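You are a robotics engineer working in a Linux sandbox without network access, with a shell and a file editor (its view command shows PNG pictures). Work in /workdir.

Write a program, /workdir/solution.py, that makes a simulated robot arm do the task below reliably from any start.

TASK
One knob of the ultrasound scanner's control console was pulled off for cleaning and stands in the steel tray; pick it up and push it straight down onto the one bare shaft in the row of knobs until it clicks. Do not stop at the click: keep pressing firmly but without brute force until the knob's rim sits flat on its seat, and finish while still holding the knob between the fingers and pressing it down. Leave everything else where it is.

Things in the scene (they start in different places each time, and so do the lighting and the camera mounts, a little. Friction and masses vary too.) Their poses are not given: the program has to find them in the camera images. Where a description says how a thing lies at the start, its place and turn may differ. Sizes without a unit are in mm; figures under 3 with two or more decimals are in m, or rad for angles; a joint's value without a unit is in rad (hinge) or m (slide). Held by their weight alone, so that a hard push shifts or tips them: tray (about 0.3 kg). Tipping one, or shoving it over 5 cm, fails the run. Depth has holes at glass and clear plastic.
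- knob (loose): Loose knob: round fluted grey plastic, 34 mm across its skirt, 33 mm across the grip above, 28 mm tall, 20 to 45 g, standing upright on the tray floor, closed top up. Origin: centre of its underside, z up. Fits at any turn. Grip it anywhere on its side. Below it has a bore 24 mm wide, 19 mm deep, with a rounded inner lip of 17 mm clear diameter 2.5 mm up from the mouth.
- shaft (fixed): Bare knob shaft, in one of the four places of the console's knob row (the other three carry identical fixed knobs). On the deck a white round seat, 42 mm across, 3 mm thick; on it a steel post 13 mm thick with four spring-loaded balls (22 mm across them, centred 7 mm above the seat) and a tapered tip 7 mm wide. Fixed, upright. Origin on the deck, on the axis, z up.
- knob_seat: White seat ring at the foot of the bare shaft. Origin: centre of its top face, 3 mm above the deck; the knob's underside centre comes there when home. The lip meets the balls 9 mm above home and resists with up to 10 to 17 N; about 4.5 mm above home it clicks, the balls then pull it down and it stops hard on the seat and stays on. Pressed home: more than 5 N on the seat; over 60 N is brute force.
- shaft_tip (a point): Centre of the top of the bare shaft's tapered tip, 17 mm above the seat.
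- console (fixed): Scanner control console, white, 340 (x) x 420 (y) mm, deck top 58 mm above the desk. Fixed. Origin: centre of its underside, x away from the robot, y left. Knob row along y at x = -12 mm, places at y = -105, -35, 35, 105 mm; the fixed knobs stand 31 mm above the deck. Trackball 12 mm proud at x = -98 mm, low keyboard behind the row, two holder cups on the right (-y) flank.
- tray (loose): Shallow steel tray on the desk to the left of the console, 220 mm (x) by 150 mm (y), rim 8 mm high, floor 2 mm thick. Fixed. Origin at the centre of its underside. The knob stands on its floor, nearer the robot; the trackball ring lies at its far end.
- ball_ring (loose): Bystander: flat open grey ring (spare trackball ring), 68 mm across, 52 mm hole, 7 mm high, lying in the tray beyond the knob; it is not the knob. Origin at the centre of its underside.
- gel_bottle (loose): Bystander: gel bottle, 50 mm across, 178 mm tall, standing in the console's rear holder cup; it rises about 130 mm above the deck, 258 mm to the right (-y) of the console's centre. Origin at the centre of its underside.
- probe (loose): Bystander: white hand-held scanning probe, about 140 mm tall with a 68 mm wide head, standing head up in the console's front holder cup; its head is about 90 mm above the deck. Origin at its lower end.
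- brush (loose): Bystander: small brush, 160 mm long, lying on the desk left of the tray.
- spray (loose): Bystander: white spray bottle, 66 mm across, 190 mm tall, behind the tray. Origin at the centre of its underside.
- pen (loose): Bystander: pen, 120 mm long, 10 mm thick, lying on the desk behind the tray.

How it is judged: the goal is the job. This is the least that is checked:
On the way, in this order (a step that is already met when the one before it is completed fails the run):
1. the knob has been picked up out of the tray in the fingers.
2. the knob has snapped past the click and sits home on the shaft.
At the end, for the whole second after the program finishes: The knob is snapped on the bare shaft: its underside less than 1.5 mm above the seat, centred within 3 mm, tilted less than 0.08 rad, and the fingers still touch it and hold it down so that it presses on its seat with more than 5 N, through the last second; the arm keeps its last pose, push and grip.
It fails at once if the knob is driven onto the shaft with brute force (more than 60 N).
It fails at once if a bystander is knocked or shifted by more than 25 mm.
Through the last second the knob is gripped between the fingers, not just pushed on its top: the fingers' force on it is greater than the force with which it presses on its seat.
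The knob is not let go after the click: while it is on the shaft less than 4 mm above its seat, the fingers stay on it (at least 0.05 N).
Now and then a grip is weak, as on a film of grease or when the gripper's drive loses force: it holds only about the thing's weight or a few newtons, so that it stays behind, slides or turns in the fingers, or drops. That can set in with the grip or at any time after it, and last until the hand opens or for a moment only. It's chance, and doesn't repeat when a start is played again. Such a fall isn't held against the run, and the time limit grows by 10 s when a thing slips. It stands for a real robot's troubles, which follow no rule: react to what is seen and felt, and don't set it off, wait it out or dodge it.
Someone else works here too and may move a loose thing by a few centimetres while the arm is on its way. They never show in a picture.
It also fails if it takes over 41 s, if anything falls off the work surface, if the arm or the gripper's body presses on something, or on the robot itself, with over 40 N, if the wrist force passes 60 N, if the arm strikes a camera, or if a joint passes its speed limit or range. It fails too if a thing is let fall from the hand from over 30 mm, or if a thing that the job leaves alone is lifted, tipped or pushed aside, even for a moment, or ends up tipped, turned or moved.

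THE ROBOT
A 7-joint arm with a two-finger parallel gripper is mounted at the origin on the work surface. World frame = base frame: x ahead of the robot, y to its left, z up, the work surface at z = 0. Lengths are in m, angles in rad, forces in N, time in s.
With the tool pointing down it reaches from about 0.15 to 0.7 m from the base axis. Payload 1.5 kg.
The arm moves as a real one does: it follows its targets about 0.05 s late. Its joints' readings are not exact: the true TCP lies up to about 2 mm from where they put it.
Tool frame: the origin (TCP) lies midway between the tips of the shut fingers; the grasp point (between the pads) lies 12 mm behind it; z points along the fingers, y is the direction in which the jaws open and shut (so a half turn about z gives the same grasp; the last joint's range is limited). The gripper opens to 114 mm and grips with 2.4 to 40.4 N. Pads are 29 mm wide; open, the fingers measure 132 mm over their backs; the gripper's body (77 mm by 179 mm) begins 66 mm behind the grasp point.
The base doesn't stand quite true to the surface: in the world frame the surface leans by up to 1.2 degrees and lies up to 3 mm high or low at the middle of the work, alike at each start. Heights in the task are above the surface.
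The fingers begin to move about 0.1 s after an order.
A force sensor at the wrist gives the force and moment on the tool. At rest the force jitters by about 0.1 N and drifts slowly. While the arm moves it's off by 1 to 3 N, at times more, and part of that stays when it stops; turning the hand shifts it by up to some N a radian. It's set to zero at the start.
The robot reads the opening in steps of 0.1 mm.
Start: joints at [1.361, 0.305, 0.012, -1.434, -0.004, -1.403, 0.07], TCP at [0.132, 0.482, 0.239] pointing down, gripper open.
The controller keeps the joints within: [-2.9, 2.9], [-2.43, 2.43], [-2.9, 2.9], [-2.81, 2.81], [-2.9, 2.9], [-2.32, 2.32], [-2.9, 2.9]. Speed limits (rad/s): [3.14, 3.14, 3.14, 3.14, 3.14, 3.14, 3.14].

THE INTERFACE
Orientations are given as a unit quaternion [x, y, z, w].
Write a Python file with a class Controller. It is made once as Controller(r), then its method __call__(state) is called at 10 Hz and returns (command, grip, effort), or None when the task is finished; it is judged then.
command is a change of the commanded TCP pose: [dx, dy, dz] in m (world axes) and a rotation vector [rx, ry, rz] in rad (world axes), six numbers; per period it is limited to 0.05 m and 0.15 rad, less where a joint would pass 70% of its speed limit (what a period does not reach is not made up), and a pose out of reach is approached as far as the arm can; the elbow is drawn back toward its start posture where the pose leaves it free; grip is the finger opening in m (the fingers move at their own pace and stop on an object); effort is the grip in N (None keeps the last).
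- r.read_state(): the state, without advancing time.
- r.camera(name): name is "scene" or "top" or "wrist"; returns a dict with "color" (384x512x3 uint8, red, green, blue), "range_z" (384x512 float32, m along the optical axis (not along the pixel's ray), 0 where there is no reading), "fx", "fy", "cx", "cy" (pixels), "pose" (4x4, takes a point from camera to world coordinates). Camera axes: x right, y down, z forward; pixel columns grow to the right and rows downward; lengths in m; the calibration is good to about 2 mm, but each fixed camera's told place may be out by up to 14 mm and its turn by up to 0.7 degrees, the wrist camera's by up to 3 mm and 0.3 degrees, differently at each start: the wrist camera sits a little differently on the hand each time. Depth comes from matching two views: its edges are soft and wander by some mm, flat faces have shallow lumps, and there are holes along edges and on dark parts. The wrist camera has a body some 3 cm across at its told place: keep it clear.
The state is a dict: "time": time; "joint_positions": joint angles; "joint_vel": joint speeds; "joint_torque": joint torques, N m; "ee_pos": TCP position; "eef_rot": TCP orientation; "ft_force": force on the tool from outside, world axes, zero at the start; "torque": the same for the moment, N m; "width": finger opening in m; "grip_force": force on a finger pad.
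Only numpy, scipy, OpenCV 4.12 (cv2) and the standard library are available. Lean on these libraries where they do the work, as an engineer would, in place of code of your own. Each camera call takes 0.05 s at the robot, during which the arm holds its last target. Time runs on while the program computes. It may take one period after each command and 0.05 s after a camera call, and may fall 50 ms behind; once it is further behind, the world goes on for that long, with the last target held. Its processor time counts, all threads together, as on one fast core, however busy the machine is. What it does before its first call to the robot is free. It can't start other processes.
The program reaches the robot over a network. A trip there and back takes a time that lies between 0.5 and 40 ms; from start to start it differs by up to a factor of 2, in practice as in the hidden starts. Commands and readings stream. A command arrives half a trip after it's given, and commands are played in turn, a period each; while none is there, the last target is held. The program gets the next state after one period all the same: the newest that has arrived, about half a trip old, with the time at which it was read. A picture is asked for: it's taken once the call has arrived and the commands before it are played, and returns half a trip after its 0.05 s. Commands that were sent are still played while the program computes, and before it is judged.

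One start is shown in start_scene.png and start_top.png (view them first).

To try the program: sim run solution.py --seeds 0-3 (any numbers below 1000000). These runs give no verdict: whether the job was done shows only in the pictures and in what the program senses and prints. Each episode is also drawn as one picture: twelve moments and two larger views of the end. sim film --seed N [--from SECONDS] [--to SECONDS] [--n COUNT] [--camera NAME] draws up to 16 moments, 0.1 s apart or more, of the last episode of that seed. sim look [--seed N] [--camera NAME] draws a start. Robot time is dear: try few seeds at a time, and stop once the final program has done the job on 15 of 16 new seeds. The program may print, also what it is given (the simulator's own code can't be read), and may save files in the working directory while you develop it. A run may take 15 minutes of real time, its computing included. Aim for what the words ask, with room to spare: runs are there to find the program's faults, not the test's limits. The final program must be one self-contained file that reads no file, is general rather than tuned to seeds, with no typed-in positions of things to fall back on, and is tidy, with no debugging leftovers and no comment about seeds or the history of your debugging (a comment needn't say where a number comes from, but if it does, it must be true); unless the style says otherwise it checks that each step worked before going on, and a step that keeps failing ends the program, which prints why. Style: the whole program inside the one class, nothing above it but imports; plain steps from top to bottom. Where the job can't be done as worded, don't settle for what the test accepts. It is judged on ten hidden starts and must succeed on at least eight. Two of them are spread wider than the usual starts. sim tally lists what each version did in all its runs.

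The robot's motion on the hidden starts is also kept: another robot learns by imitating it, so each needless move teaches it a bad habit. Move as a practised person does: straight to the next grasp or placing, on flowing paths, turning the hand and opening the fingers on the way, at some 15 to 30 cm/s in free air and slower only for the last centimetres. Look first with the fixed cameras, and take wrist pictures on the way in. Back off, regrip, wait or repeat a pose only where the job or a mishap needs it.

View /workdir/start_scene.png

View /workdir/start_top.png

```bash
cd /workdir; ls -la; sim --help; sim run --help; sim look --help; sim film --help; nproc; python3 -c "import matplotlib; print(matplotlib.__version__)"
```

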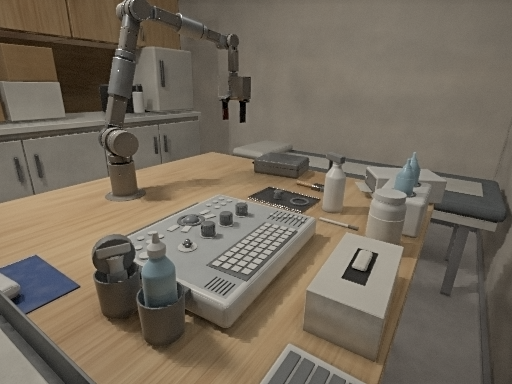

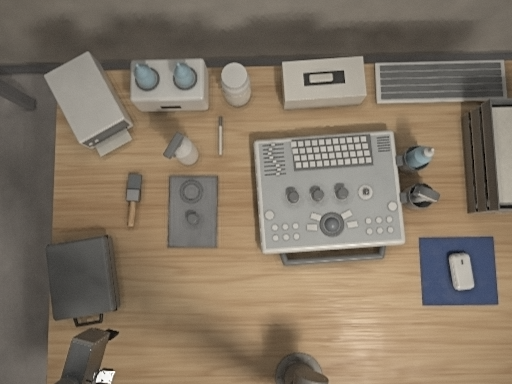

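```text
total 528
drwxr-xr-x  3 agent agent   4096 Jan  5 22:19 .
drwxr-xr-x 23 root  root    4096 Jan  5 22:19 ..
drwxr-xr-x  2 agent agent   4096 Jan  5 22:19 pics
-rw-r--r--  1 agent agent 275983 Jan  1  1970 start_scene.png
-rw-r--r--  1 agent agent 249807 Jan  1  1970 start_top.png
usage: sim [-h] {run,look,film,tally} ...

positional arguments:
  {run,look,film,tally}

options:
  -h, --help            show this help message and exit
usage: sim run [-h] [--seeds SEEDS] [--film] program

positional arguments:
  program

options:
  -h, --help     show this help message and exit
  --seeds SEEDS
  --film
usage: sim look [-h] [--seed SEED] [--camera CAMERA]

options:
  -h, --help       show this help message and exit
  --seed SEED
  --camera CAMERA
usage: sim film [-h] [--seed SEED] [--from START] [--to STOP] [--n N]
                [--camera CAMERA]

options:
  -h, --help       show this help message and exit
  --seed SEED
  --from START
  --to STOP
  --n N
  --camera CAMERA
4
Traceback (most recent call last):
  File "<string>", line 1, in <module>
    import matplotlib; print(matplotlib.__version__)
    ^^^^^^^^^^^^^^^^^
ModuleNotFoundError: No module named 'matplotlib'
```

```bash
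cd /workdir; mkdir -p dev; cat > dev/cap.py <<'E'
import numpy as np, pickle, os, time
class Controller:
    def __init__(s,r): s.r=r
    def __call__(s,st):
        d={n:s.r.camera(n) for n in ("top","scene","wrist")}
        d['st']=st
        print(st)
        for n in ("top","scene","wrist"): print(n,[d[n][k] for k in('fx','fy','cx','cy')],np.round(d[n]['pose'],3))
        f='/workdir/dev/cap_%d.pkl'%(abs(d['top']['pose'][0,3])*1e7%1e5); print(f)
        pickle.dump(d,open(f,'wb'))
        return None
E
sim run dev/cap.py --seeds 0-5; ls dev pics
```

```text
seed 0: ran (1.46 s)
  peaks (forces smoothed over 0.04 s; joint_speed as a share of its limit): {'wrist_N': 0.15, 'joint_speed': 0.0}
  printed:
    {'time': 0.0, 'joint_positions': array([ 1.36296262e+00,  3.04909728e-01,  1.45557603e-02, -1.43878273e+00,
           -4.67056359e-04, -1.39990088e+00,  6.92751222e-02]), 'joint_vel': array([ 7.56064608e-04, -1.29811264e-03,  1.39139742e-03, -5.60583603e-04,
            7.45176972e-03,  6.77572936e-04,  9.49494036e-05]), 'joint_torque': array([ -0.37872065, -20.12508965,  -0.76660396,   8.29501391,
            -0.36875331,  -0.02491027,   0.02038907]), 'ee_pos': array([0.12888756, 0.48219802, 0.23651461]), 'eef_rot': array([ 0.79375937,  0.60822797, -0.002032  , -0.0008138 ]), 'ft_force': array([0., 0., 0.]), 'torque': array([-0.00402182, -0.00260146, -0.00604945]), 'grip_force': 0.0, 'width': 0.11424}
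    top [404.4993438928003, 404.4993438928003, 254.64406067712008, 192.99615041037794] [[-0.013 -0.996  0.087  0.436]
     [-1.     0.014  0.008  0.079]
     [-0.009 -0.087 -0.996  1.212]
     [ 0.     0.     0.     1.   ]]
    scene [300.47642408163085, 300.47642408163085, 256.393994463163, 191.40832554524917] [[ 0.851  0.2   -0.485  0.95 ]
     [ 0.525 -0.333  0.783 -0.591]
     [-0.005 -0.921 -0.389  0.42 ]
     [ 0.     0.     0.     1.   ]]
    wrist [288.9513262628853, 288.9513262628853, 255.84411901130267, 189.37091381643987] [[ 0.965 -0.251 -0.071  0.13 ]
     [-0.26  -0.933 -0.25   0.557]
     [-0.003  0.26  -0.966  0.402]
     [ 0.     0.     0.     1.   ]]
    /workdir/dev/cap_64707.pkl
seed 1: ran (1.46 s)
  peaks (forces smoothed over 0.04 s; joint_speed as a share of its limit): {'wrist_N': 0.15, 'joint_speed': 0.0}
  printed:
    {'time': 0.0, 'joint_positions': array([ 1.36296561e+00,  3.04912470e-01,  1.45515881e-02, -1.43878571e+00,
           -4.66211244e-04, -1.39989297e+00,  6.92692089e-02]), 'joint_vel': array([ 0.00093325, -0.00084813,  0.00370309,  0.00048762,  0.00760386,
           -0.00024214,  0.00044208]), 'joint_torque': array([-3.75722905e-01, -2.01027836e+01, -7.55880620e-01,  8.32156679e+00,
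           -3.48883343e-01, -1.63431804e-02,  2.00398161e-02]), 'ee_pos': array([0.12888797, 0.48219918, 0.23651223]), 'eef_rot': array([ 0.79375793,  0.60822986, -0.00203106, -0.00081438]), 'ft_force': array([0., 0., 0.]), 'torque': array([ 0.00596966, -0.0136583 ,  0.00404095]), 'grip_force': 0.0, 'width': 0.11424}
    top [404.4993438928003, 404.4993438928003, 254.64406067712008, 192.99615041037794] [[-0.02  -0.995  0.097  0.409]
     [-1.     0.022  0.017  0.093]
     [-0.019 -0.097 -0.995  1.228]
     [ 0.     0.     0.     1.   ]]
    scene [300.47642408163085, 300.47642408163085, 256.393994463163, 191.40832554524917] [[ 0.855  0.185 -0.485  0.955]
     [ 0.518 -0.296  0.802 -0.61 ]
     [ 0.005 -0.937 -0.349  0.373]
     [ 0.     0.     0.     1.   ]]
    wrist [288.9513262628853, 288.9513262628853, 255.84411901130267, 189.37091381643987] [[ 0.965 -0.251 -0.071  0.13 ]
     [-0.26  -0.933 -0.25   0.557]
     [-0.003  0.26  -0.966  0.402]
     [ 0.     0.     0.     1.   ]]
    /workdir/dev/cap_92790.pkl
seed 2: ran (1.46 s)
  peaks (forces smoothed over 0.04 s; joint_speed as a share of its limit): {'wrist_N': 0.15, 'joint_speed': 0.0}
  printed:
    {'time': 0.0, 'joint_positions': array([ 1.36296964e+00,  3.04912572e-01,  1.45535122e-02, -1.43878301e+00,
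           -4.69466128e-04, -1.39989057e+00,  6.92712027e-02]), 'joint_vel': array([ 2.72303464e-03, -3.64695479e-04,  3.12099505e-03, -1.44391986e-03,
            7.45428933e-03, -8.60386974e-04,  6.75401476e-05]), 'joint_torque': array([-3.79123060e-01, -2.01232580e+01, -7.89218805e-01,  8.29477060e+00,
           -3.62642321e-01, -2.33963927e-02, -3.73847178e-03]), 'ee_pos': array([0.12888654, 0.48220162, 0.23651322]), 'eef_rot': array([ 0.79375659,  0.60823162, -0.00202831, -0.00081504]), 'ft_force': array([0., 0., 0.]), 'torque': array([ 0.00150344,  0.00784353, -0.00427188]), 'grip_force': 0.0, 'width': 0.11424}
    top [404.4993438928003, 404.4993438928003, 254.64406067712008, 192.99615041037794] [[ 0.014 -0.995  0.096  0.428]
     [-1.    -0.015 -0.012  0.106]
     [ 0.013 -0.096 -0.995  1.242]
     [ 0.     0.     0.     1.   ]]
    scene [300.47642408163085, 300.47642408163085, 256.393994463163, 191.40832554524917] [[ 0.844  0.186 -0.504  0.966]
     [ 0.536 -0.338  0.773 -0.578]
     [-0.026 -0.923 -0.385  0.397]
     [ 0.     0.     0.     1.   ]]
    wrist [288.9513262628853, 288.9513262628853, 255.84411901130267, 189.37091381643987] [[ 0.965 -0.251 -0.071  0.13 ]
     [-0.26  -0.933 -0.25   0.557]
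     [-0.003  0.26  -0.966  0.402]
     [ 0.     0.     0.     1.   ]]
    /workdir/dev/cap_79192.pkl
seed 3: ran (1.46 s)
  peaks (forces smoothed over 0.04 s; joint_speed as a share of its limit): {'wrist_N': 0.15, 'joint_speed': 0.0}
  printed:
    {'time': 0.0, 'joint_positions': array([ 1.36296674e+00,  3.04912034e-01,  1.45505242e-02, -1.43878335e+00,
           -4.62184751e-04, -1.39989455e+00,  6.92721461e-02]), 'joint_vel': array([ 2.09056624e-03, -1.25560489e-04,  2.15575813e-03, -1.16180790e-03,
            6.86726530e-03, -1.89909760e-03, -9.04692853e-05]), 'joint_torque': array([-3.56476585e-01, -2.01137326e+01, -7.77573052e-01,  8.27439952e+00,
           -3.63222238e-01, -1.04493901e-02,  2.46951882e-02]), 'ee_pos': array([0.12888672, 0.48219973, 0.2365132 ]), 'eef_rot': array([ 0.79375899,  0.60822846, -0.00203181, -0.00081614]), 'ft_force': array([0., 0., 0.]), 'torque': array([-0.00397307, -0.00552328, -0.00844606]), 'grip_force': 0.0, 'width': 0.11424}
    top [404.4993438928003, 404.4993438928003, 254.64406067712008, 192.99615041037794] [[ 0.024 -0.998  0.062  0.44 ]
     [-1.    -0.023  0.016  0.09 ]
     [-0.015 -0.063 -0.998  1.241]
     [ 0.     0.     0.     1.   ]]
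    scene [300.47642408163085, 300.47642408163085, 256.393994463163, 191.40832554524917] [[ 0.843  0.202 -0.498  0.968]
     [ 0.537 -0.336  0.773 -0.592]
     [-0.011 -0.92  -0.392  0.399]
     [ 0.     0.     0.     1.   ]]
    wrist [288.9513262628853, 288.9513262628853, 255.84411901130267, 189.37091381643987] [[ 0.965 -0.251 -0.071  0.13 ]
     [-0.26  -0.933 -0.25   0.557]
     [-0.003  0.26  -0.966  0.402]
     [ 0.     0.     0.     1.   ]]
    /workdir/dev/cap_49.pkl
seed 4: ran (1.46 s)
  peaks (forces smoothed over 0.04 s; joint_speed as a share of its limit): {'wrist_N': 0.15, 'joint_speed': 0.0}
  printed:
    {'time': 0.0, 'joint_positions': array([ 1.36296632e+00,  3.04912595e-01,  1.45526674e-02, -1.43878095e+00,
           -4.65587180e-04, -1.39989475e+00,  6.92656540e-02]), 'joint_vel': array([ 1.61739808e-03, -1.33436511e-03,  1.83861070e-03, -2.74822704e-04,
            7.33197281e-03, -1.40457508e-03, -9.36108527e-05]), 'joint_torque': array([-3.71118140e-01, -2.01413104e+01, -7.85724414e-01,  8.29886127e+00,
           -3.73369546e-01,  5.96909402e-03, -9.14211433e-03]), 'ee_pos': array([0.12888721, 0.48220072, 0.23651386]), 'eef_rot': array([ 0.79375635,  0.60823192, -0.0020303 , -0.00081568]), 'ft_force': array([0., 0., 0.]), 'torque': array([ 0.01568785, -0.01126767,  0.01684695]), 'grip_force': 0.0, 'width': 0.11424}
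    top [404.4993438928003, 404.4993438928003, 254.64406067712008, 192.99615041037794] [[ 0.006 -0.995  0.1    0.412]
     [-1.    -0.004  0.027  0.079]
     [-0.027 -0.1   -0.995  1.227]
     [ 0.     0.     0.     1.   ]]
    scene [300.47642408163085, 300.47642408163085, 256.393994463163, 191.40832554524917] [[ 0.835  0.185 -0.518  0.965]
     [ 0.55  -0.316  0.773 -0.569]
     [-0.021 -0.931 -0.365  0.406]
     [ 0.     0.     0.     1.   ]]
    wrist [288.9513262628853, 288.9513262628853, 255.84411901130267, 189.37091381643987] [[ 0.965 -0.251 -0.071  0.13 ]
     [-0.26  -0.933 -0.25   0.557]
     [-0.003  0.26  -0.966  0.402]
     [ 0.     0.     0.     1.   ]]
    /workdir/dev/cap_19729.pkl
seed 5: ran (1.46 s)
  peaks (forces smoothed over 0.04 s; joint_speed as a share of its limit): {'wrist_N': 0.15, 'joint_speed': 0.0}
  printed:
    {'time': 0.0, 'joint_positions': array([ 1.36296696e+00,  3.04909423e-01,  1.45518895e-02, -1.43878791e+00,
           -4.65018861e-04, -1.39989851e+00,  6.92647478e-02]), 'joint_vel': array([ 0.00137342, -0.00187035,  0.00276333, -0.00057947,  0.00740135,
           -0.00269004, -0.00079611]), 'joint_torque': array([ -0.36181433, -20.1467282 ,  -0.76528055,   8.26413217,
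            -0.37739473,  -0.02893607,   0.02949184]), 'ee_pos': array([0.12888629, 0.4821968 , 0.2365129 ]), 'eef_rot': array([ 0.79375612,  0.60823221, -0.00203322, -0.00081329]), 'ft_force': array([0., 0., 0.]), 'torque': array([-0.0013258 ,  0.00354876,  0.00568869]), 'grip_force': 0.0, 'width': 0.11424}
    top [404.4993438928003, 404.4993438928003, 254.64406067712008, 192.99615041037794] [[-0.021 -0.996  0.084  0.423]
     [-1.     0.021 -0.009  0.102]
     [ 0.007 -0.084 -0.996  1.217]
     [ 0.     0.     0.     1.   ]]
    scene [300.47642408163085, 300.47642408163085, 256.393994463163, 191.40832554524917] [[ 0.853  0.201 -0.482  0.96 ]
     [ 0.522 -0.313  0.794 -0.598]
     [ 0.009 -0.928 -0.371  0.402]
     [ 0.     0.     0.     1.   ]]
    wrist [288.9513262628853, 288.9513262628853, 255.84411901130267, 189.37091381643987] [[ 0.965 -0.251 -0.071  0.13 ]
     [-0.26  -0.933 -0.25   0.557]
     [-0.003  0.26  -0.966  0.402]
     [ 0.     0.     0.     1.   ]]
    /workdir/dev/cap_32451.pkl
6 run
dev:
cap.py
cap_19729.pkl
cap_32451.pkl
cap_49.pkl
cap_64707.pkl
cap_79192.pkl
cap_92790.pkl

pics:
```

```bash
cd /workdir/dev; i=0; for n in 64707 92790 79192 49 19729 32451; do mv cap_$n.pkl s$i.pkl; i=$((i+1)); done
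cat > u.py <<'E'
import numpy as np, pickle, cv2
def cloud(c):
    z=c['range_z']; v,u=np.indices(z.shape)
    P=np.dstack([(u-c['cx'])/c['fx']*z,(v-c['cy'])/c['fy']*z,z])@c['pose'][:3,:3].T+c['pose'][:3,3]
    P[z<=0]=np.nan
    return P
def hm(h,lo,hi):
    im=cv2.applyColorMap(np.uint8(np.clip((np.nan_to_num(h)-lo)/(hi-lo),0,1)*255),cv2.COLORMAP_TURBO); im[np.isnan(h)]=0; return im
E
python3 -c "
from u import *
rows=[]
for i in range(4):
    c=pickle.load(open(f's{i}.pkl','rb'))['top']; P=cloud(c)
    s=np.s_[110:280,130:460]
    rows.append(np.hstack([c['color'][s][...,::-1],hm(P[s][...,2],-.02,.11)]))
cv2.imwrite('a.png',cv2.resize(np.vstack(rows),None,fx=2.4,fy=2.4,interpolation=cv2.INTER_NEAREST))
"
```

View /workdir/dev/a.png

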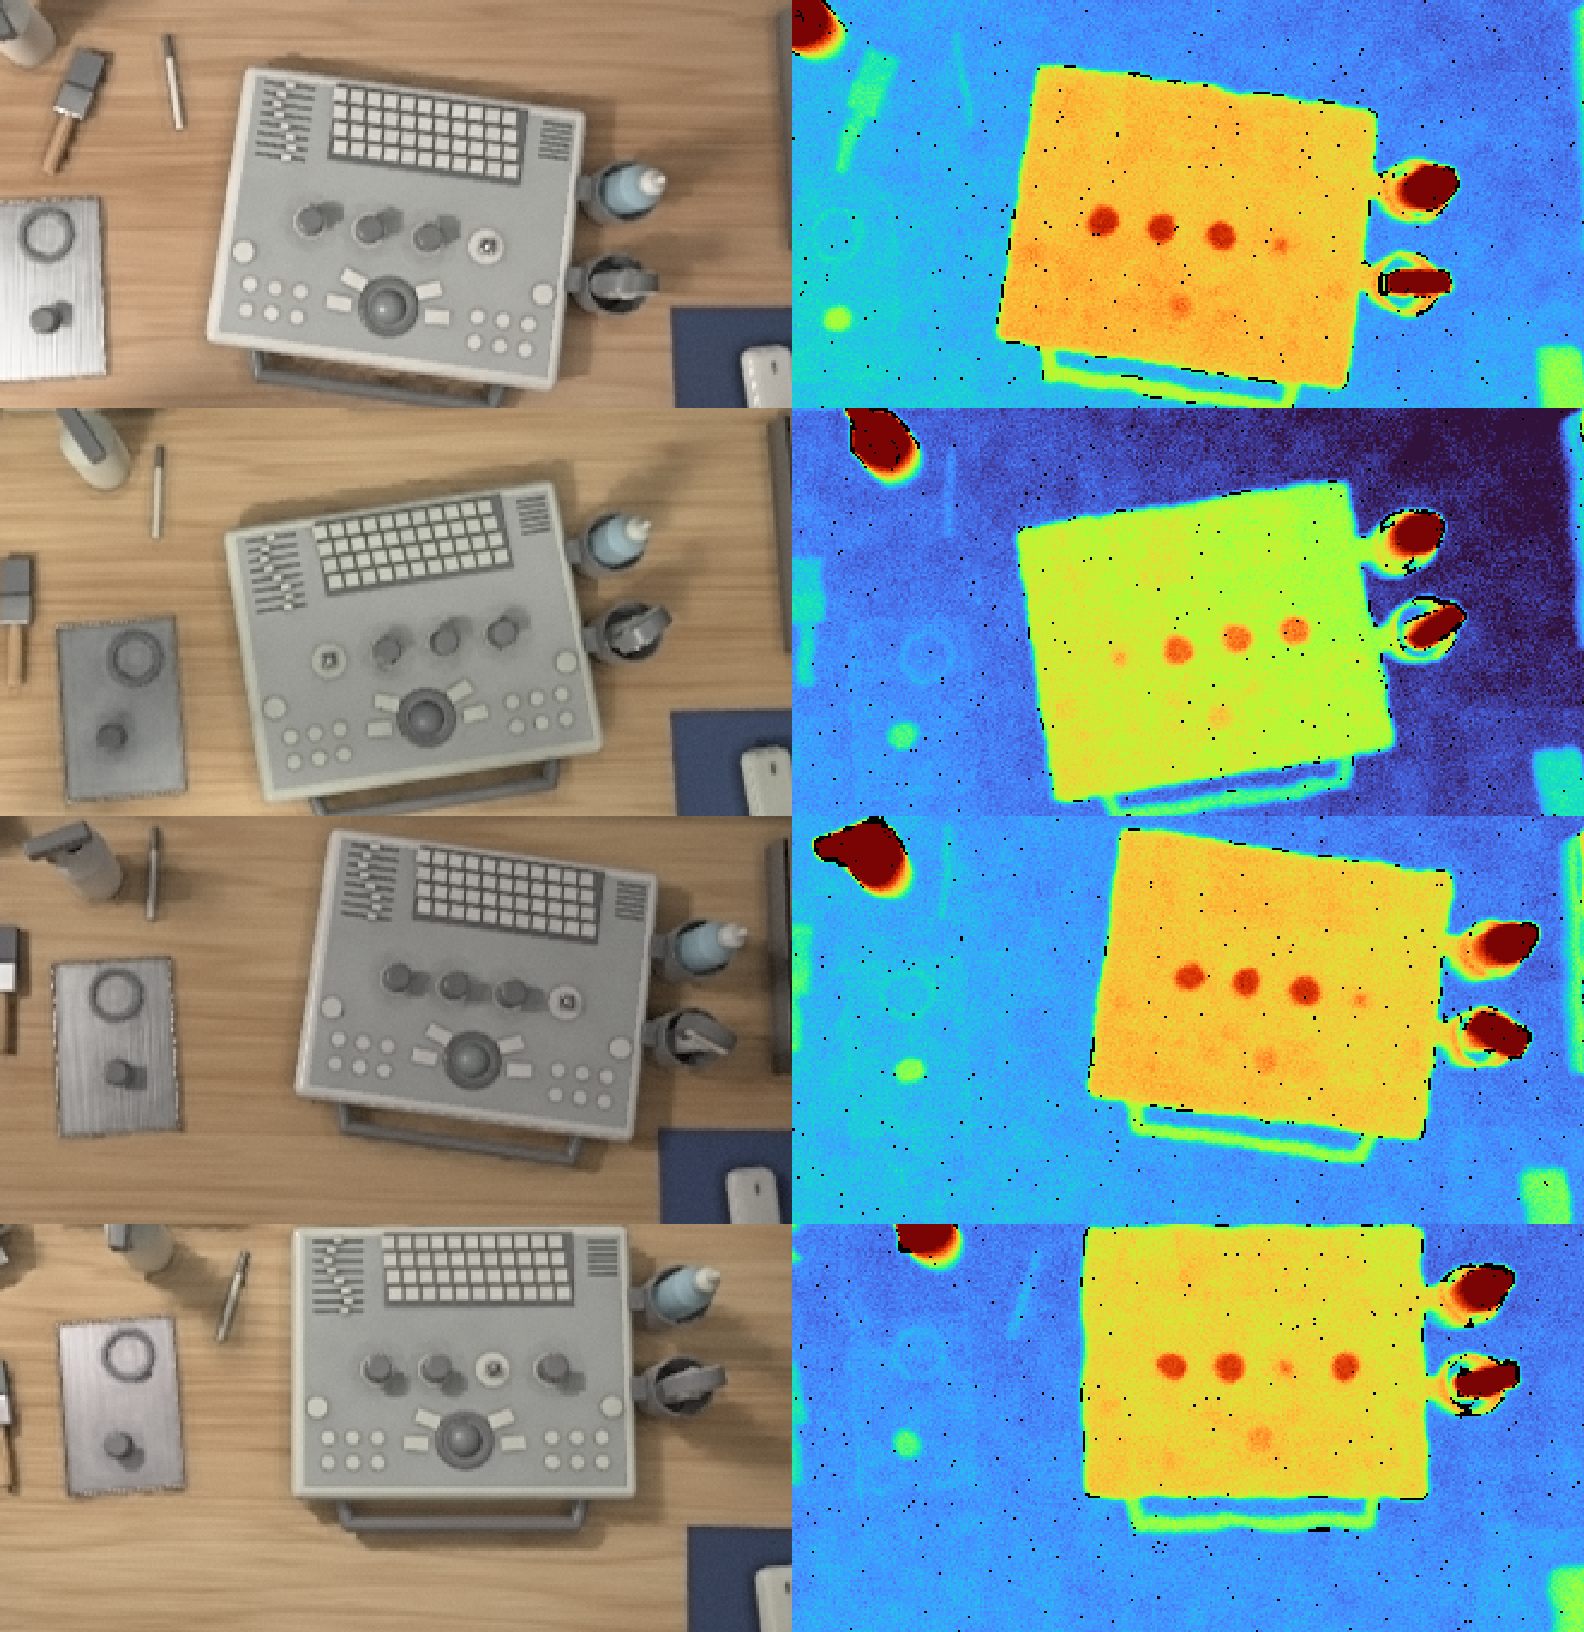

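```bash
cd /workdir/dev; cat > top.py <<'E'
from u import *
from scipy import ndimage
def plane(P,tols):
    w=np.array([0,0,np.median(P[:,2])]); A=np.c_[P[:,:2],np.ones(len(P))]
    for t in tols:
        k=abs(P[:,2]-A@w)<t; w=np.linalg.lstsq(A[k],P[k,2],rcond=None)[0]
    return w
def survey(c):
    P=cloud(c); rr=np.hypot(P[...,0],P[...,1])
    w=plane(P[(abs(P[...,2])<.04)&(rr<.8)][::7],(.025,.012,.006,.005))
    h=P[...,2]-P[...,:2]@w[:2]-w[2]
    m=((h>.045)&(h<.1)&(rr<.95)).astype(np.uint8)
    m=cv2.morphologyEx(m,cv2.MORPH_CLOSE,np.ones((3,3)));m=cv2.morphologyEx(m,cv2.MORPH_OPEN,cv2.getStructuringElement(cv2.MORPH_ELLIPSE,(41,41)))
    L,n=ndimage.label(m); k=np.argmax(np.bincount(L.ravel())[1:])+1
    D=(L==k)&(h>.045)
    rect=cv2.minAreaRect(P[D][:,:2].astype(np.float32)); print(w,rect,np.median(h[D]))
    yaw=np.radians((rect[2]+45)%90-45); R=np.array([[np.cos(yaw),-np.sin(yaw)],[np.sin(yaw),np.cos(yaw)]])
    pl=[rect[0]+R@[-.012,y] for y in(-.105,-.035,.035,.105)]
    hs=[np.nanmedian(h[np.linalg.norm(P[...,:2]-p,axis=2)<.013]) for p in pl]; print(np.round(hs,3))
    sh=pl[np.argmin(hs)]
    L,n=ndimage.label(h>.017); kn=None
    for k in range(1,n+1):
        Q=P[L==k]
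        if 40<len(Q)<200 and h[L==k].max()<.045:
            r=cv2.minAreaRect(Q[:,:2].astype(np.float32)); print('  ',len(Q),np.round(r[0],3),np.round(r[1],3),np.percentile(h[L==k],75))
            if .024<min(r[1]) and max(r[1])<.042: kn=Q.mean(0)[:2]
    return w,kn,sh
if __name__=='__main__':
    for i in range(6): print(survey(pickle.load(open(f's{i}.pkl','rb'))['top']))
E
python3 top.py
(cat u.py; grep -v "^from u" top.py | sed '/__main__/,$d'; cat <<'E'
from scipy.spatial.transform import Rotation as Ro
np.set_printoptions(precision=4,suppress=True,linewidth=200)
class Controller:
    def __init__(s,r): s.r=r; s.g=s.run(); s.pics=[]; s.grip=.08
    def __call__(s,st):
        s.st=st
        o=next(s.g,None)
        print('%.2f'%st['time'],s.p*1e3,st['ee_pos']*1e3,st['ft_force'].round(1),st['width'],round(st['grip_force'],1))
        return o
    def mv(s,p,T):
        n=int(T*10); p0=s.p.copy(); rv=(s.Rg*s.R.inv()).as_rotvec(); s.R=s.Rg; a=0
        for i in range(1,n+1):
            b=(1-np.cos(np.pi*i/n))/2; d=(p-p0)*(b-a); s.p=s.p+d
            yield np.r_[d,rv*(b-a)],s.grip,40
            a=b
    def pic(s):
        c=s.r.camera('wrist'); c['st']=s.r.read_state(); s.pics.append(c); print('pic',c['st']['time'])
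    def run(s):
        w,kn,sh=survey(s.r.camera('top'))
        s.p=s.st['ee_pos'].copy(); s.R=Ro.from_quat(s.st['eef_rot']); s.Rg=Ro.from_quat([1,1,0,0])
        yield from s.mv(np.r_[kn,.11],2); s.pic()
        P=cloud(s.pics[-1]); d=np.linalg.norm(P[...,:2]-kn,axis=2)
        fl=np.median(P[(d>.03)&(d<.06)][:,2]); kn=P[(d<.05)&(abs(P[...,2]-fl-.028)<.004)].mean(0)[:2]; print(kn,fl)
        yield from s.mv(np.r_[kn,.05],.6); s.pic()
        yield from s.mv(np.r_[kn,.05],.3); s.pic()
        yield from s.mv(np.r_[kn,fl+.008],.6)
        s.grip=0
        yield from s.mv(s.p,1); s.pic()
        yield from s.mv(np.r_[kn,.16],1); s.pic()
        yield from s.mv(np.r_[sh+[0,.1],.16],1.5); s.pic()
        yield from s.mv(np.r_[sh,.16],.8); s.pic()
        yield from s.mv(np.r_[sh,.16],.3); s.pic()
        yield from s.mv(np.r_[sh,.12],.5); s.pic()
        pickle.dump(s.pics,open('/workdir/dev/w_%d.pkl'%(abs(sh[1])*1e3),'wb'))
E
) > ex.py; cd ..; sim run dev/ex.py --seeds 3; ls dev pics
```

```text
[-0.01582396  0.0129412   0.01636064] ((0.5081751942634583, -0.027890801429748535), (0.4160798192024231, 0.3354805111885071), 80.64144897460938) 0.05820043144344648
[0.066 0.086 0.088 0.087]
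   65 [ 0.917 -0.588] [0.038 0.034] 0.019925450981602845
   154 [ 0.906 -0.306] [0.077 0.042] 0.020072396794754633
   169 [ 0.881 -0.61 ] [0.069 0.06 ] 0.02027538764593318
   44 [ 0.868 -0.509] [0.037 0.026] 0.019808584884263618
   56 [ 0.834 -0.509] [0.024 0.041] 0.019504483862178804
   72 [ 0.836 -0.33 ] [0.026 0.053] 0.020135289758943693
   123 [0.669 0.37 ] [0.036 0.045] 0.02126514501499825
   50 [0.611 0.391] [0.012 0.059] 0.02026823863143675
   94 [0.4   0.399] [0.028 0.032] 0.030067105443793637
(array([-0.01582396,  0.0129412 ,  0.01636064]), array([0.40112685, 0.39658134]), array([ 0.47926063, -0.12954191]))
[-0.01681974  0.02083668  0.00153916] ((0.4877232313156128, -0.022691726684570312), (0.33759573101997375, 0.416246622800827), 7.810765266418457) 0.05854466301560471
[0.087 0.087 0.088 0.067]
   80 [ 0.907 -0.6  ] [0.028 0.057] 0.020770148077009956
   50 [ 0.901 -0.322] [0.036 0.023] 0.020105014297010428
   78 [ 0.85  -0.279] [0.022 0.056] 0.020637289677639663
   64 [ 0.84  -0.508] [0.03  0.032] 0.020696367045068446
   53 [ 0.829 -0.282] [0.02  0.062] 0.020500780629403026
   113 [0.538 0.473] [0.036 0.04 ] 0.02120596269986132
   42 [0.472 0.474] [0.012 0.048] 0.02067714720668846
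   102 [0.375 0.351] [0.03  0.033] 0.029527911464474775
(array([-0.01681974,  0.02083668,  0.00153916]), array([0.37496224, 0.3492861 ]), array([0.46156488, 0.0797033 ]))
[-0.00812812  0.0129646   0.0114281 ] ((0.5879535675048828, -0.12924978137016296), (0.41636762022972107, 0.3362431228160858), 83.08550262451172) 0.05858654971420343
[0.066 0.088 0.086 0.086]
   132 [ 0.899 -0.6  ] [0.048 0.076] 0.020432240690004863
   123 [ 0.874 -0.404] [0.041 0.076] 0.01968294229726433
   87 [ 0.848 -0.304] [0.035 0.045] 0.020121284886980353
   144 [0.586 0.467] [0.064 0.034] 0.021929563315648697
   104 [0.474 0.316] [0.027 0.036] 0.02913066850153208
(array([-0.00812812,  0.0129646 ,  0.0114281 ]), array([0.47389713, 0.31628151]), array([ 0.5634001 , -0.23204145]))
[-0.01517372  0.00252467  0.0111022 ] ((0.5995311141014099, -0.08774369955062866), (0.33734315633773804, 0.41923993825912476), 1.3504846096038818) 0.058572271498620564
[0.088 0.069 0.089 0.087]
   43 [ 0.929 -0.345] [0.037 0.019] 0.01947740732134584
   58 [ 0.924 -0.599] [0.021 0.051] 0.02041173666972975
   75 [ 0.897 -0.543] [0.049 0.028] 0.0200026075309443
   115 [ 0.881 -0.478] [0.043 0.059] 0.019562028648053127
   157 [ 0.852 -0.353] [0.07  0.046] 0.020236519530094924
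   42 [ 0.854 -0.297] [0.031 0.023] 0.019757536407347155
   95 [ 0.849 -0.559] [0.064 0.032] 0.020132354151821064
   196 [0.545 0.497] [0.082 0.039] 0.020872287274646316
   92 [0.487 0.341] [0.033 0.028] 0.029084891060343697
   44 [0.458 0.485] [0.045 0.012] 0.020340815724047813
(array([-0.01517372,  0.00252467,  0.0111022 ]), array([0.48630913, 0.34072184]), array([ 0.58835934, -0.1230168 ]))
[-0.01746357  0.01184626 -0.00201482] ((0.5477963089942932, 0.001892387866973877), (0.4172941744327545, 0.3362436294555664), 82.1595687866211) 0.058557376644460105
[0.086 0.087 0.087 0.065]
   51 [ 0.866 -0.535] [0.016 0.051] 0.02011296865308243
   80 [0.6   0.573] [0.037 0.032] 0.020155425994110347
   92 [0.397 0.439] [0.03  0.031] 0.02969592197692928
(array([-0.01746357,  0.01184626, -0.00201482]), array([0.39781895, 0.43707667]), array([0.55023203, 0.10754781]))
[-0.01445982  0.01120074 -0.00391602] ((0.5169994831085205, -0.05446989834308624), (0.41783398389816284, 0.3386734426021576), 86.01714324951172) 0.05874196364266056
[0.088 0.089 0.066 0.088]
   122 [ 0.899 -0.558] [0.057 0.042] 0.02025970056506901
   133 [ 0.906 -0.618] [0.052 0.043] 0.020469734385045558
   191 [ 0.84  -0.381] [0.109 0.046] 0.020507262866288248
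   135 [0.542 0.462] [0.043 0.041] 0.021470524562152402
   92 [0.385 0.318] [0.028 0.031] 0.030117505889836794
(array([-0.01445982,  0.01120074, -0.00391602]), array([0.38464802, 0.31725618]), array([ 0.50745949, -0.01872093]))
seed 3: ran (10.54 s, 0.11 s of it while the program computed)
  peaks (forces smoothed over 0.04 s; joint_speed as a share of its limit): {'wrist_N': 2.46, 'joint_speed': 0.32}
  printed:
    [-0.0152  0.0025  0.0111] ((0.5995311141014099, -0.08774369955062866), (0.33734315633773804, 0.41923993825912476), 1.3504846096038818) 0.058572271498620564
    [0.088 0.069 0.089 0.087]
       43 [ 0.929 -0.345] [0.037 0.019] 0.01947740732134584
       58 [ 0.924 -0.599] [0.021 0.051] 0.02041173666972975
       75 [ 0.897 -0.543] [0.049 0.028] 0.0200026075309443
       115 [ 0.881 -0.478] [0.043 0.059] 0.019562028648053127
       157 [ 0.852 -0.353] [0.07  0.046] 0.020236519530094924
       42 [ 0.854 -0.297] [0.031 0.023] 0.019757536407347155
       95 [ 0.849 -0.559] [0.064 0.032] 0.020132354151821064
       196 [0.545 0.497] [0.082 0.039] 0.020872287274646316
       92 [0.487 0.341] [0.033 0.028] 0.029084891060343697
       44 [0.458 0.485] [0.045 0.012] 0.020340815724047813
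    0.00 [131.087  481.3288 235.7344] [128.8867 482.1997 236.5132] [0. 0. 0.] 0.11424 0.0
    0.26 [137.6335 478.7375 233.4172] [129.3102 482.0991 236.5142] [-0.6  0.1 -0. ] 0.11424 0.0
    0.36 [148.3651 474.4896 229.6186] [133.9161 481.5508 236.1031] [-0.8  0.4 -0.7] 0.107304 0.0
    0.46 [163.0175 468.6898 224.4323] [144.3858 477.7228 233.4532] [-0.8 -1.2 -0.3] 0.096492 0.0
    0.56 [181.23   461.4808 217.9858] [158.127  472.441  229.4583] [-0.9  0.6  0.6] 0.085272 0.0
    0.66 [202.5541 453.0401 210.4379] [174.8044 465.8403 224.8961] [-0.5  0.9 -0.1] 0.080682 0.0
    0.76 [226.4647 443.5756 201.9745] [194.7338 457.4665 219.2269] [-1.  -0.1 -0.1] 0.08007 0.0
    0.86 [252.3731 433.3203 192.804 ] [217.5236 448.5131 211.4923] [ 0.1  1.9 -0.4] 0.079968 0.0
    0.96 [279.6413 422.5268 183.1521] [242.6442 438.7105 202.7469] [-0.4  0.3 -0.5] 0.079968 0.0
    1.06 [307.5979 411.4608 173.2566] [269.3575 428.0981 193.3609] [-0.   0.8 -1.6] 0.079968 0.0
    1.16 [335.5545 400.3948 163.3611] [296.9218 416.7631 182.7709] [ 0.5  1.  -0.5] 0.079968 0.0
    1.26 [362.8227 389.6013 153.7092] [323.4943 403.609  171.5426] [-0.3 -1.4 -0.3] 0.079968 0.0
    1.36 [388.7311 379.346  144.5387] [350.5626 392.0058 161.6156] [-0.5 -1.2  1.2] 0.079968 0.0
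    1.46 [412.6417 369.8815 136.0753] [378.6524 381.8815 152.3753] [ 1.5 -0.2 -0.1] 0.079968 0.0
    1.56 [433.9658 361.4408 128.5274] [404.3709 371.3729 143.7083] [-0.4 -1.5 -1. ] 0.079968 0.0
    1.66 [452.1783 354.2318 122.0809] [427.0622 362.1984 135.686 ] [-0.5  0.3  0.2] 0.079968 0.0
    1.76 [466.8308 348.4319 116.8946] [447.0046 353.8616 128.7296] [ 0.4 -0.9  0.6] 0.079968 0.0
    1.86 [477.5624 344.1841 113.096 ] [463.9747 346.412  122.9544] [ 0.1 -1.3 -0.1] 0.079968 0.0
    1.96 [484.1089 341.5928 110.7788] [476.8228 341.3744 118.4937] [ 0.8 -1.4 -0.4] 0.079968 0.0
    2.06 [486.3091 340.7218 110.    ] [485.2378 339.6722 115.0525] [-0.6 -0.2 -0.1] 0.079968 0.0
    pic 2.2167
    [0.4817 0.3605] 0.20322365200200682
    2.16 [486.0024 342.046  105.9808] [489.3498 339.274  113.0207] [-0.2 -0.5 -0.3] 0.079968 0.0
    2.32 [485.1645 345.6636  95.    ] [488.9803 340.7854 111.0033] [ 0.3 -0.5 -0.3] 0.079968 0.0
    2.42 [484.0199 350.6054  80.    ] [490.7076 346.4561 104.827 ] [-0.2 -0.7  2.1] 0.079968 0.0
    2.52 [482.8752 355.5472  65.    ] [488.2679 350.4015  90.7035] [-0.9 -0.3  0.3] 0.079968 0.0
    2.62 [482.0373 359.1649  54.0192] [486.33   354.1474  74.3251] [-0.2  0.1 -1.3] 0.079968 0.0
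    2.72 [481.7306 360.489   50.    ] [485.5249 358.8209  60.6603] [ 0.3  0.3 -0.9] 0.079968 0.0
    pic 2.8667
    2.82 [481.7306 360.489   50.    ] [485.018  361.094   52.9325] [-0.2  0.  -0.7] 0.079968 0.0
    2.97 [481.7306 360.489   50.    ] [485.0856 360.9771  51.6184] [ 0.2 -0.4 -0.4] 0.079968 0.0
    3.07 [481.7306 360.489   50.    ] [484.3347 361.3609  51.4278] [-0.3 -0.2 -0.1] 0.079968 0.0
    pic 3.2167
    3.17 [481.7306 360.489   60.7999] [484.2345 361.0746  51.1873] [-0.1 -0.2 -0.3] 0.079968 0.0
    3.32 [481.7306 360.489   90.3059] [482.8486 359.5815  52.8505] [ 0.4 -0.9 -1.2] 0.079968 0.0
    3.42 [481.7306 360.489  130.6118] [479.7714 356.9149  70.9334] [-1.3 -0.1 -1.4] 0.079968 0.0
    3.52 [481.7306 360.489  170.9177] [483.1517 359.2733 107.2332] [-0.1  1.1 -0.3] 0.079968 0.0
    3.62 [481.7306 360.489  200.4237] [483.379  359.2205 149.3711] [ 0.  -0.4 -0.1] 0.079968 0.0
    3.72 [481.7306 360.489  211.2237] [484.3065 359.674  185.7455] [ 0.6 -0.7  1. ] 0.079968 0.0
    3.82 [481.7306 360.489  211.2237] [485.0293 360.0722 206.5337] [1.1 0.3 1.3] 0.079968 0.0
    3.92 [481.7306 360.489  211.2237] [484.5952 360.0369 210.8577] [0.2 0.2 0.3] 0.079968 0.0
    4.02 [481.7306 360.489  211.2237] [484.187  359.8992 210.8271] [ 0.1 -0.1 -0. ] 0.073032 0.0
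    4.12 [481.7306 360.489  211.2237] [484.2982 359.9191 210.8288] [-0.1 -0.1 -0.2] 0.06222 0.0
    4.22 [481.7306 360.489  211.2237] [484.5707 360.0679 211.523 ] [ 0.3 -0.  -0.2] 0.051 0.0
    4.32 [481.7306 360.489  211.2237] [484.7954 360.203  212.2463] [-0.1 -0.1 -0.3] 0.039678 0.0
    4.42 [481.7306 360.489  211.2237] [484.9142 360.2798 212.7151] [-0.4 -0.1 -0.2] 0.028458 0.0
    4.52 [481.7306 360.489  211.2237] [484.966  360.3235 212.98  ] [-0.5 -0.1 -0.3] 0.017136 0.0
    4.62 [481.7306 360.489  211.2237] [485.0145 360.3582 213.1554] [-0.4 -0.2 -0.2] 0.005814 0.0
    4.72 [481.7306 360.489  211.2237] [485.074  360.4016 213.2784] [-0.4 -0.  -0.3] 0.000714 0.0
    pic 4.875
    4.82 [481.7306 360.489  209.9701] [485.1259 360.449  213.3688] [-0.5  0.1 -0.2] 0.000408 0.0
    4.97 [481.7306 360.489  206.3322] [485.1685 360.4655 213.4026] [-0.5  0.  -0.2] 0.000408 0.0
    5.08 [481.7306 360.489  200.6661] [486.3193 361.2592 212.3736] [ 0.8 -0.6  0.1] 0.000408 0.0
    5.17 [481.7306 360.489  193.5263] [486.5987 361.6905 208.1224] [ 0.1 -0.5 -0.3] 0.000408 0.0
    5.28 [481.7306 360.489  185.6118] [485.3557 360.8563 202.4336] [ 0.1 -0.2 -0.6] 0.000408 0.0
    5.38 [481.7306 360.489  177.6973] [485.1965 360.9664 194.8041] [ 0.5 -0.   0.1] 0.000408 0.0
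    5.47 [481.7306 360.489  170.5576] [484.7641 360.8467 185.6185] [-0.3  0.1 -0.6] 0.000408 0.0
    5.58 [481.7306 360.489  164.8914] [484.9332 360.6352 176.9929] [ 0.2 -0.2 -0.1] 0.000408 0.0
    5.67 [481.7306 360.489  161.2535] [485.1778 360.2219 169.9247] [-0.2 -0.1  0.2] 0.000408 0.0
    5.78 [481.7306 360.489  160.    ] [485.2779 360.0315 164.9544] [ 0.1 -0.4 -0.3] 0.000408 0.0
    pic 5.925
    5.88 [482.8957 356.2987 160.    ] [485.2565 360.0505 162.4386] [-0.4  0.2 -0.6] 0.000408 0.0
    6.03 [486.3399 343.9111 160.    ] [485.3187 359.6607 160.9611] [-0.9  0.5 -0.4] 0.000408 0.0
    6.12 [491.9128 323.8675 160.    ] [487.6177 353.4832 158.3516] [ 0.2  0.3 -1. ] 0.000408 0.0
    6.22 [499.3707 297.0438 160.    ] [491.9807 335.4959 158.3904] [-1.6  0.6 -0.8] 0.000408 0.0
    6.33 [508.3878 264.6126 160.    ] [499.2758 311.5163 158.8872] [-1.5  0.6 -0.4] 0.000408 0.0
    6.42 [518.5699 227.991  160.    ] [507.9978 281.411  159.1232] [ 0.5  0.4 -1.4] 0.000408 0.0
    6.53 [529.4721 188.7797 160.    ] [517.7289 246.1379 159.33  ] [-1.9  0.1 -1.1] 0.000408 0.0
    6.62 [540.6178 148.6925 160.    ] [528.4201 207.5781 159.5033] [0.4 1.8 0.7] 0.000408 0.0
    6.72 [551.52   109.4812 160.    ] [538.9806 167.106  159.6274] [ 0.7  0.9 -0.7] 0.000408 0.0
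    6.83 [561.7022  72.8597 160.    ] [549.2795 126.7482 159.7677] [-0.2 -0.1 -1. ] 0.000408 0.0
    6.92 [570.7192  40.4284 160.    ] [557.7354  87.7449 160.9729] [-0.2 -0.2  0.2] 0.000408 0.0
    7.03 [578.1772  13.6047 160.    ] [567.4954  51.7976 161.4712] [ 1.6 -1.4 -0.6] 0.000408 0.0
    7.12 [583.7501  -6.4389 160.    ] [575.2544  20.5498 161.6482] [ 0.8 -0.4 -1.6] 0.000408 0.0
    7.22 [587.1943 -18.8265 160.    ] [581.9279  -3.1031 161.6443] [ 0.8 -0.6 -0.7] 0.000408 0.0
    7.33 [588.3593 -23.0168 160.    ] [586.2912 -19.8688 161.7432] [-0.3 -1.8 -0. ] 0.000408 0.0
    pic 7.4833
    7.42 [588.3593 -26.8228 160.    ] [588.8677 -26.1528 161.8609] [-0.1 -0.5 -0.5] 0.000408 0.0
    7.58 [588.3593 -37.6615 160.    ] [590.6964 -23.8813 161.9859] [-0.2 -0.6 -0.5] 0.000408 0.0
    7.68 [588.3593 -53.8826 160.    ] [591.6839 -27.2201 161.8842] [-0.7  0.7 -0.5] 0.000408 0.0
    7.78 [588.3593 -73.0168 160.    ] [591.8314 -43.2097 162.0066] [-0.8 -0.8  0.1] 0.000408 0.0
    7.88 [588.3593 -92.151  160.    ] [591.8277 -62.7737 161.9963] [-0.  -0.5  0.9] 0.000408 0.0
    7.98 [ 588.3593 -108.3721  160.    ] [591.6099 -83.4239 161.9997] [-0.8 -0.3  0.3] 0.000408 0.0
    8.08 [ 588.3593 -119.2108  160.    ] [ 591.2734 -102.7157  161.9768] [0.7 0.4 0.1] 0.000408 0.0
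    8.18 [ 588.3593 -123.0168  160.    ] [ 590.4575 -119.617   162.0418] [-0.9 -2.6 -0.2] 0.000408 0.0
    pic 8.3333
    8.28 [ 588.3593 -123.0168  160.    ] [ 591.2218 -124.6683  161.9188] [-0.2 -0.3 -0.1] 0.000408 0.0
    8.43 [ 588.3593 -123.0168  160.    ] [ 591.6116 -123.5967  161.8044] [-0.1 -0.6 -0.1] 0.000408 0.0
    8.53 [ 588.3593 -123.0168  160.    ] [ 592.287  -121.3083  161.7312] [-0.1 -0.5 -0.5] 0.000408 0.0
    pic 8.6833
    8.63 [ 588.3593 -123.0168  156.1803] [ 592.8968 -119.3434  161.5609] [-0.1  0.3 -0.5] 0.000408 0.0
    8.78 [ 588.3593 -123.0168  146.1803] [ 593.7673 -121.7731  161.275 ] [-0.2 -0.1  0.1] 0.000408 0.0
    8.88 [ 588.3593 -123.0168  133.8197] [ 593.9414 -122.6139  155.5624] [ 0.2 -0.9  0.1] 0.000408 0.0
    8.98 [ 588.3593 -123.0168  123.8197] [ 592.9819 -122.8407  143.1848] [ 1.5 -1.  -0.3] 0.000408 0.0
    9.08 [ 588.3593 -123.0168  120.    ] [ 592.0264 -122.8742  130.7685] [ 0.2  0.8 -0.7] 0.000408 0.0
    pic 9.2417
    9.18 [ 588.3593 -123.0168  120.    ] [ 591.3928 -122.8793  123.2502] [-0.2 -0.1 -0.6] 0.000408 0.0
seed 3 drawn, picture: /workdir/pics/film_7_3.png
1 run
dev:
a.png
cap.py
ex.py
s0.pkl
s1.pkl
s2.pkl
s3.pkl
s4.pkl
s5.pkl
top.py
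u.py
w_123.pkl

pics:
film_7_3.png
```

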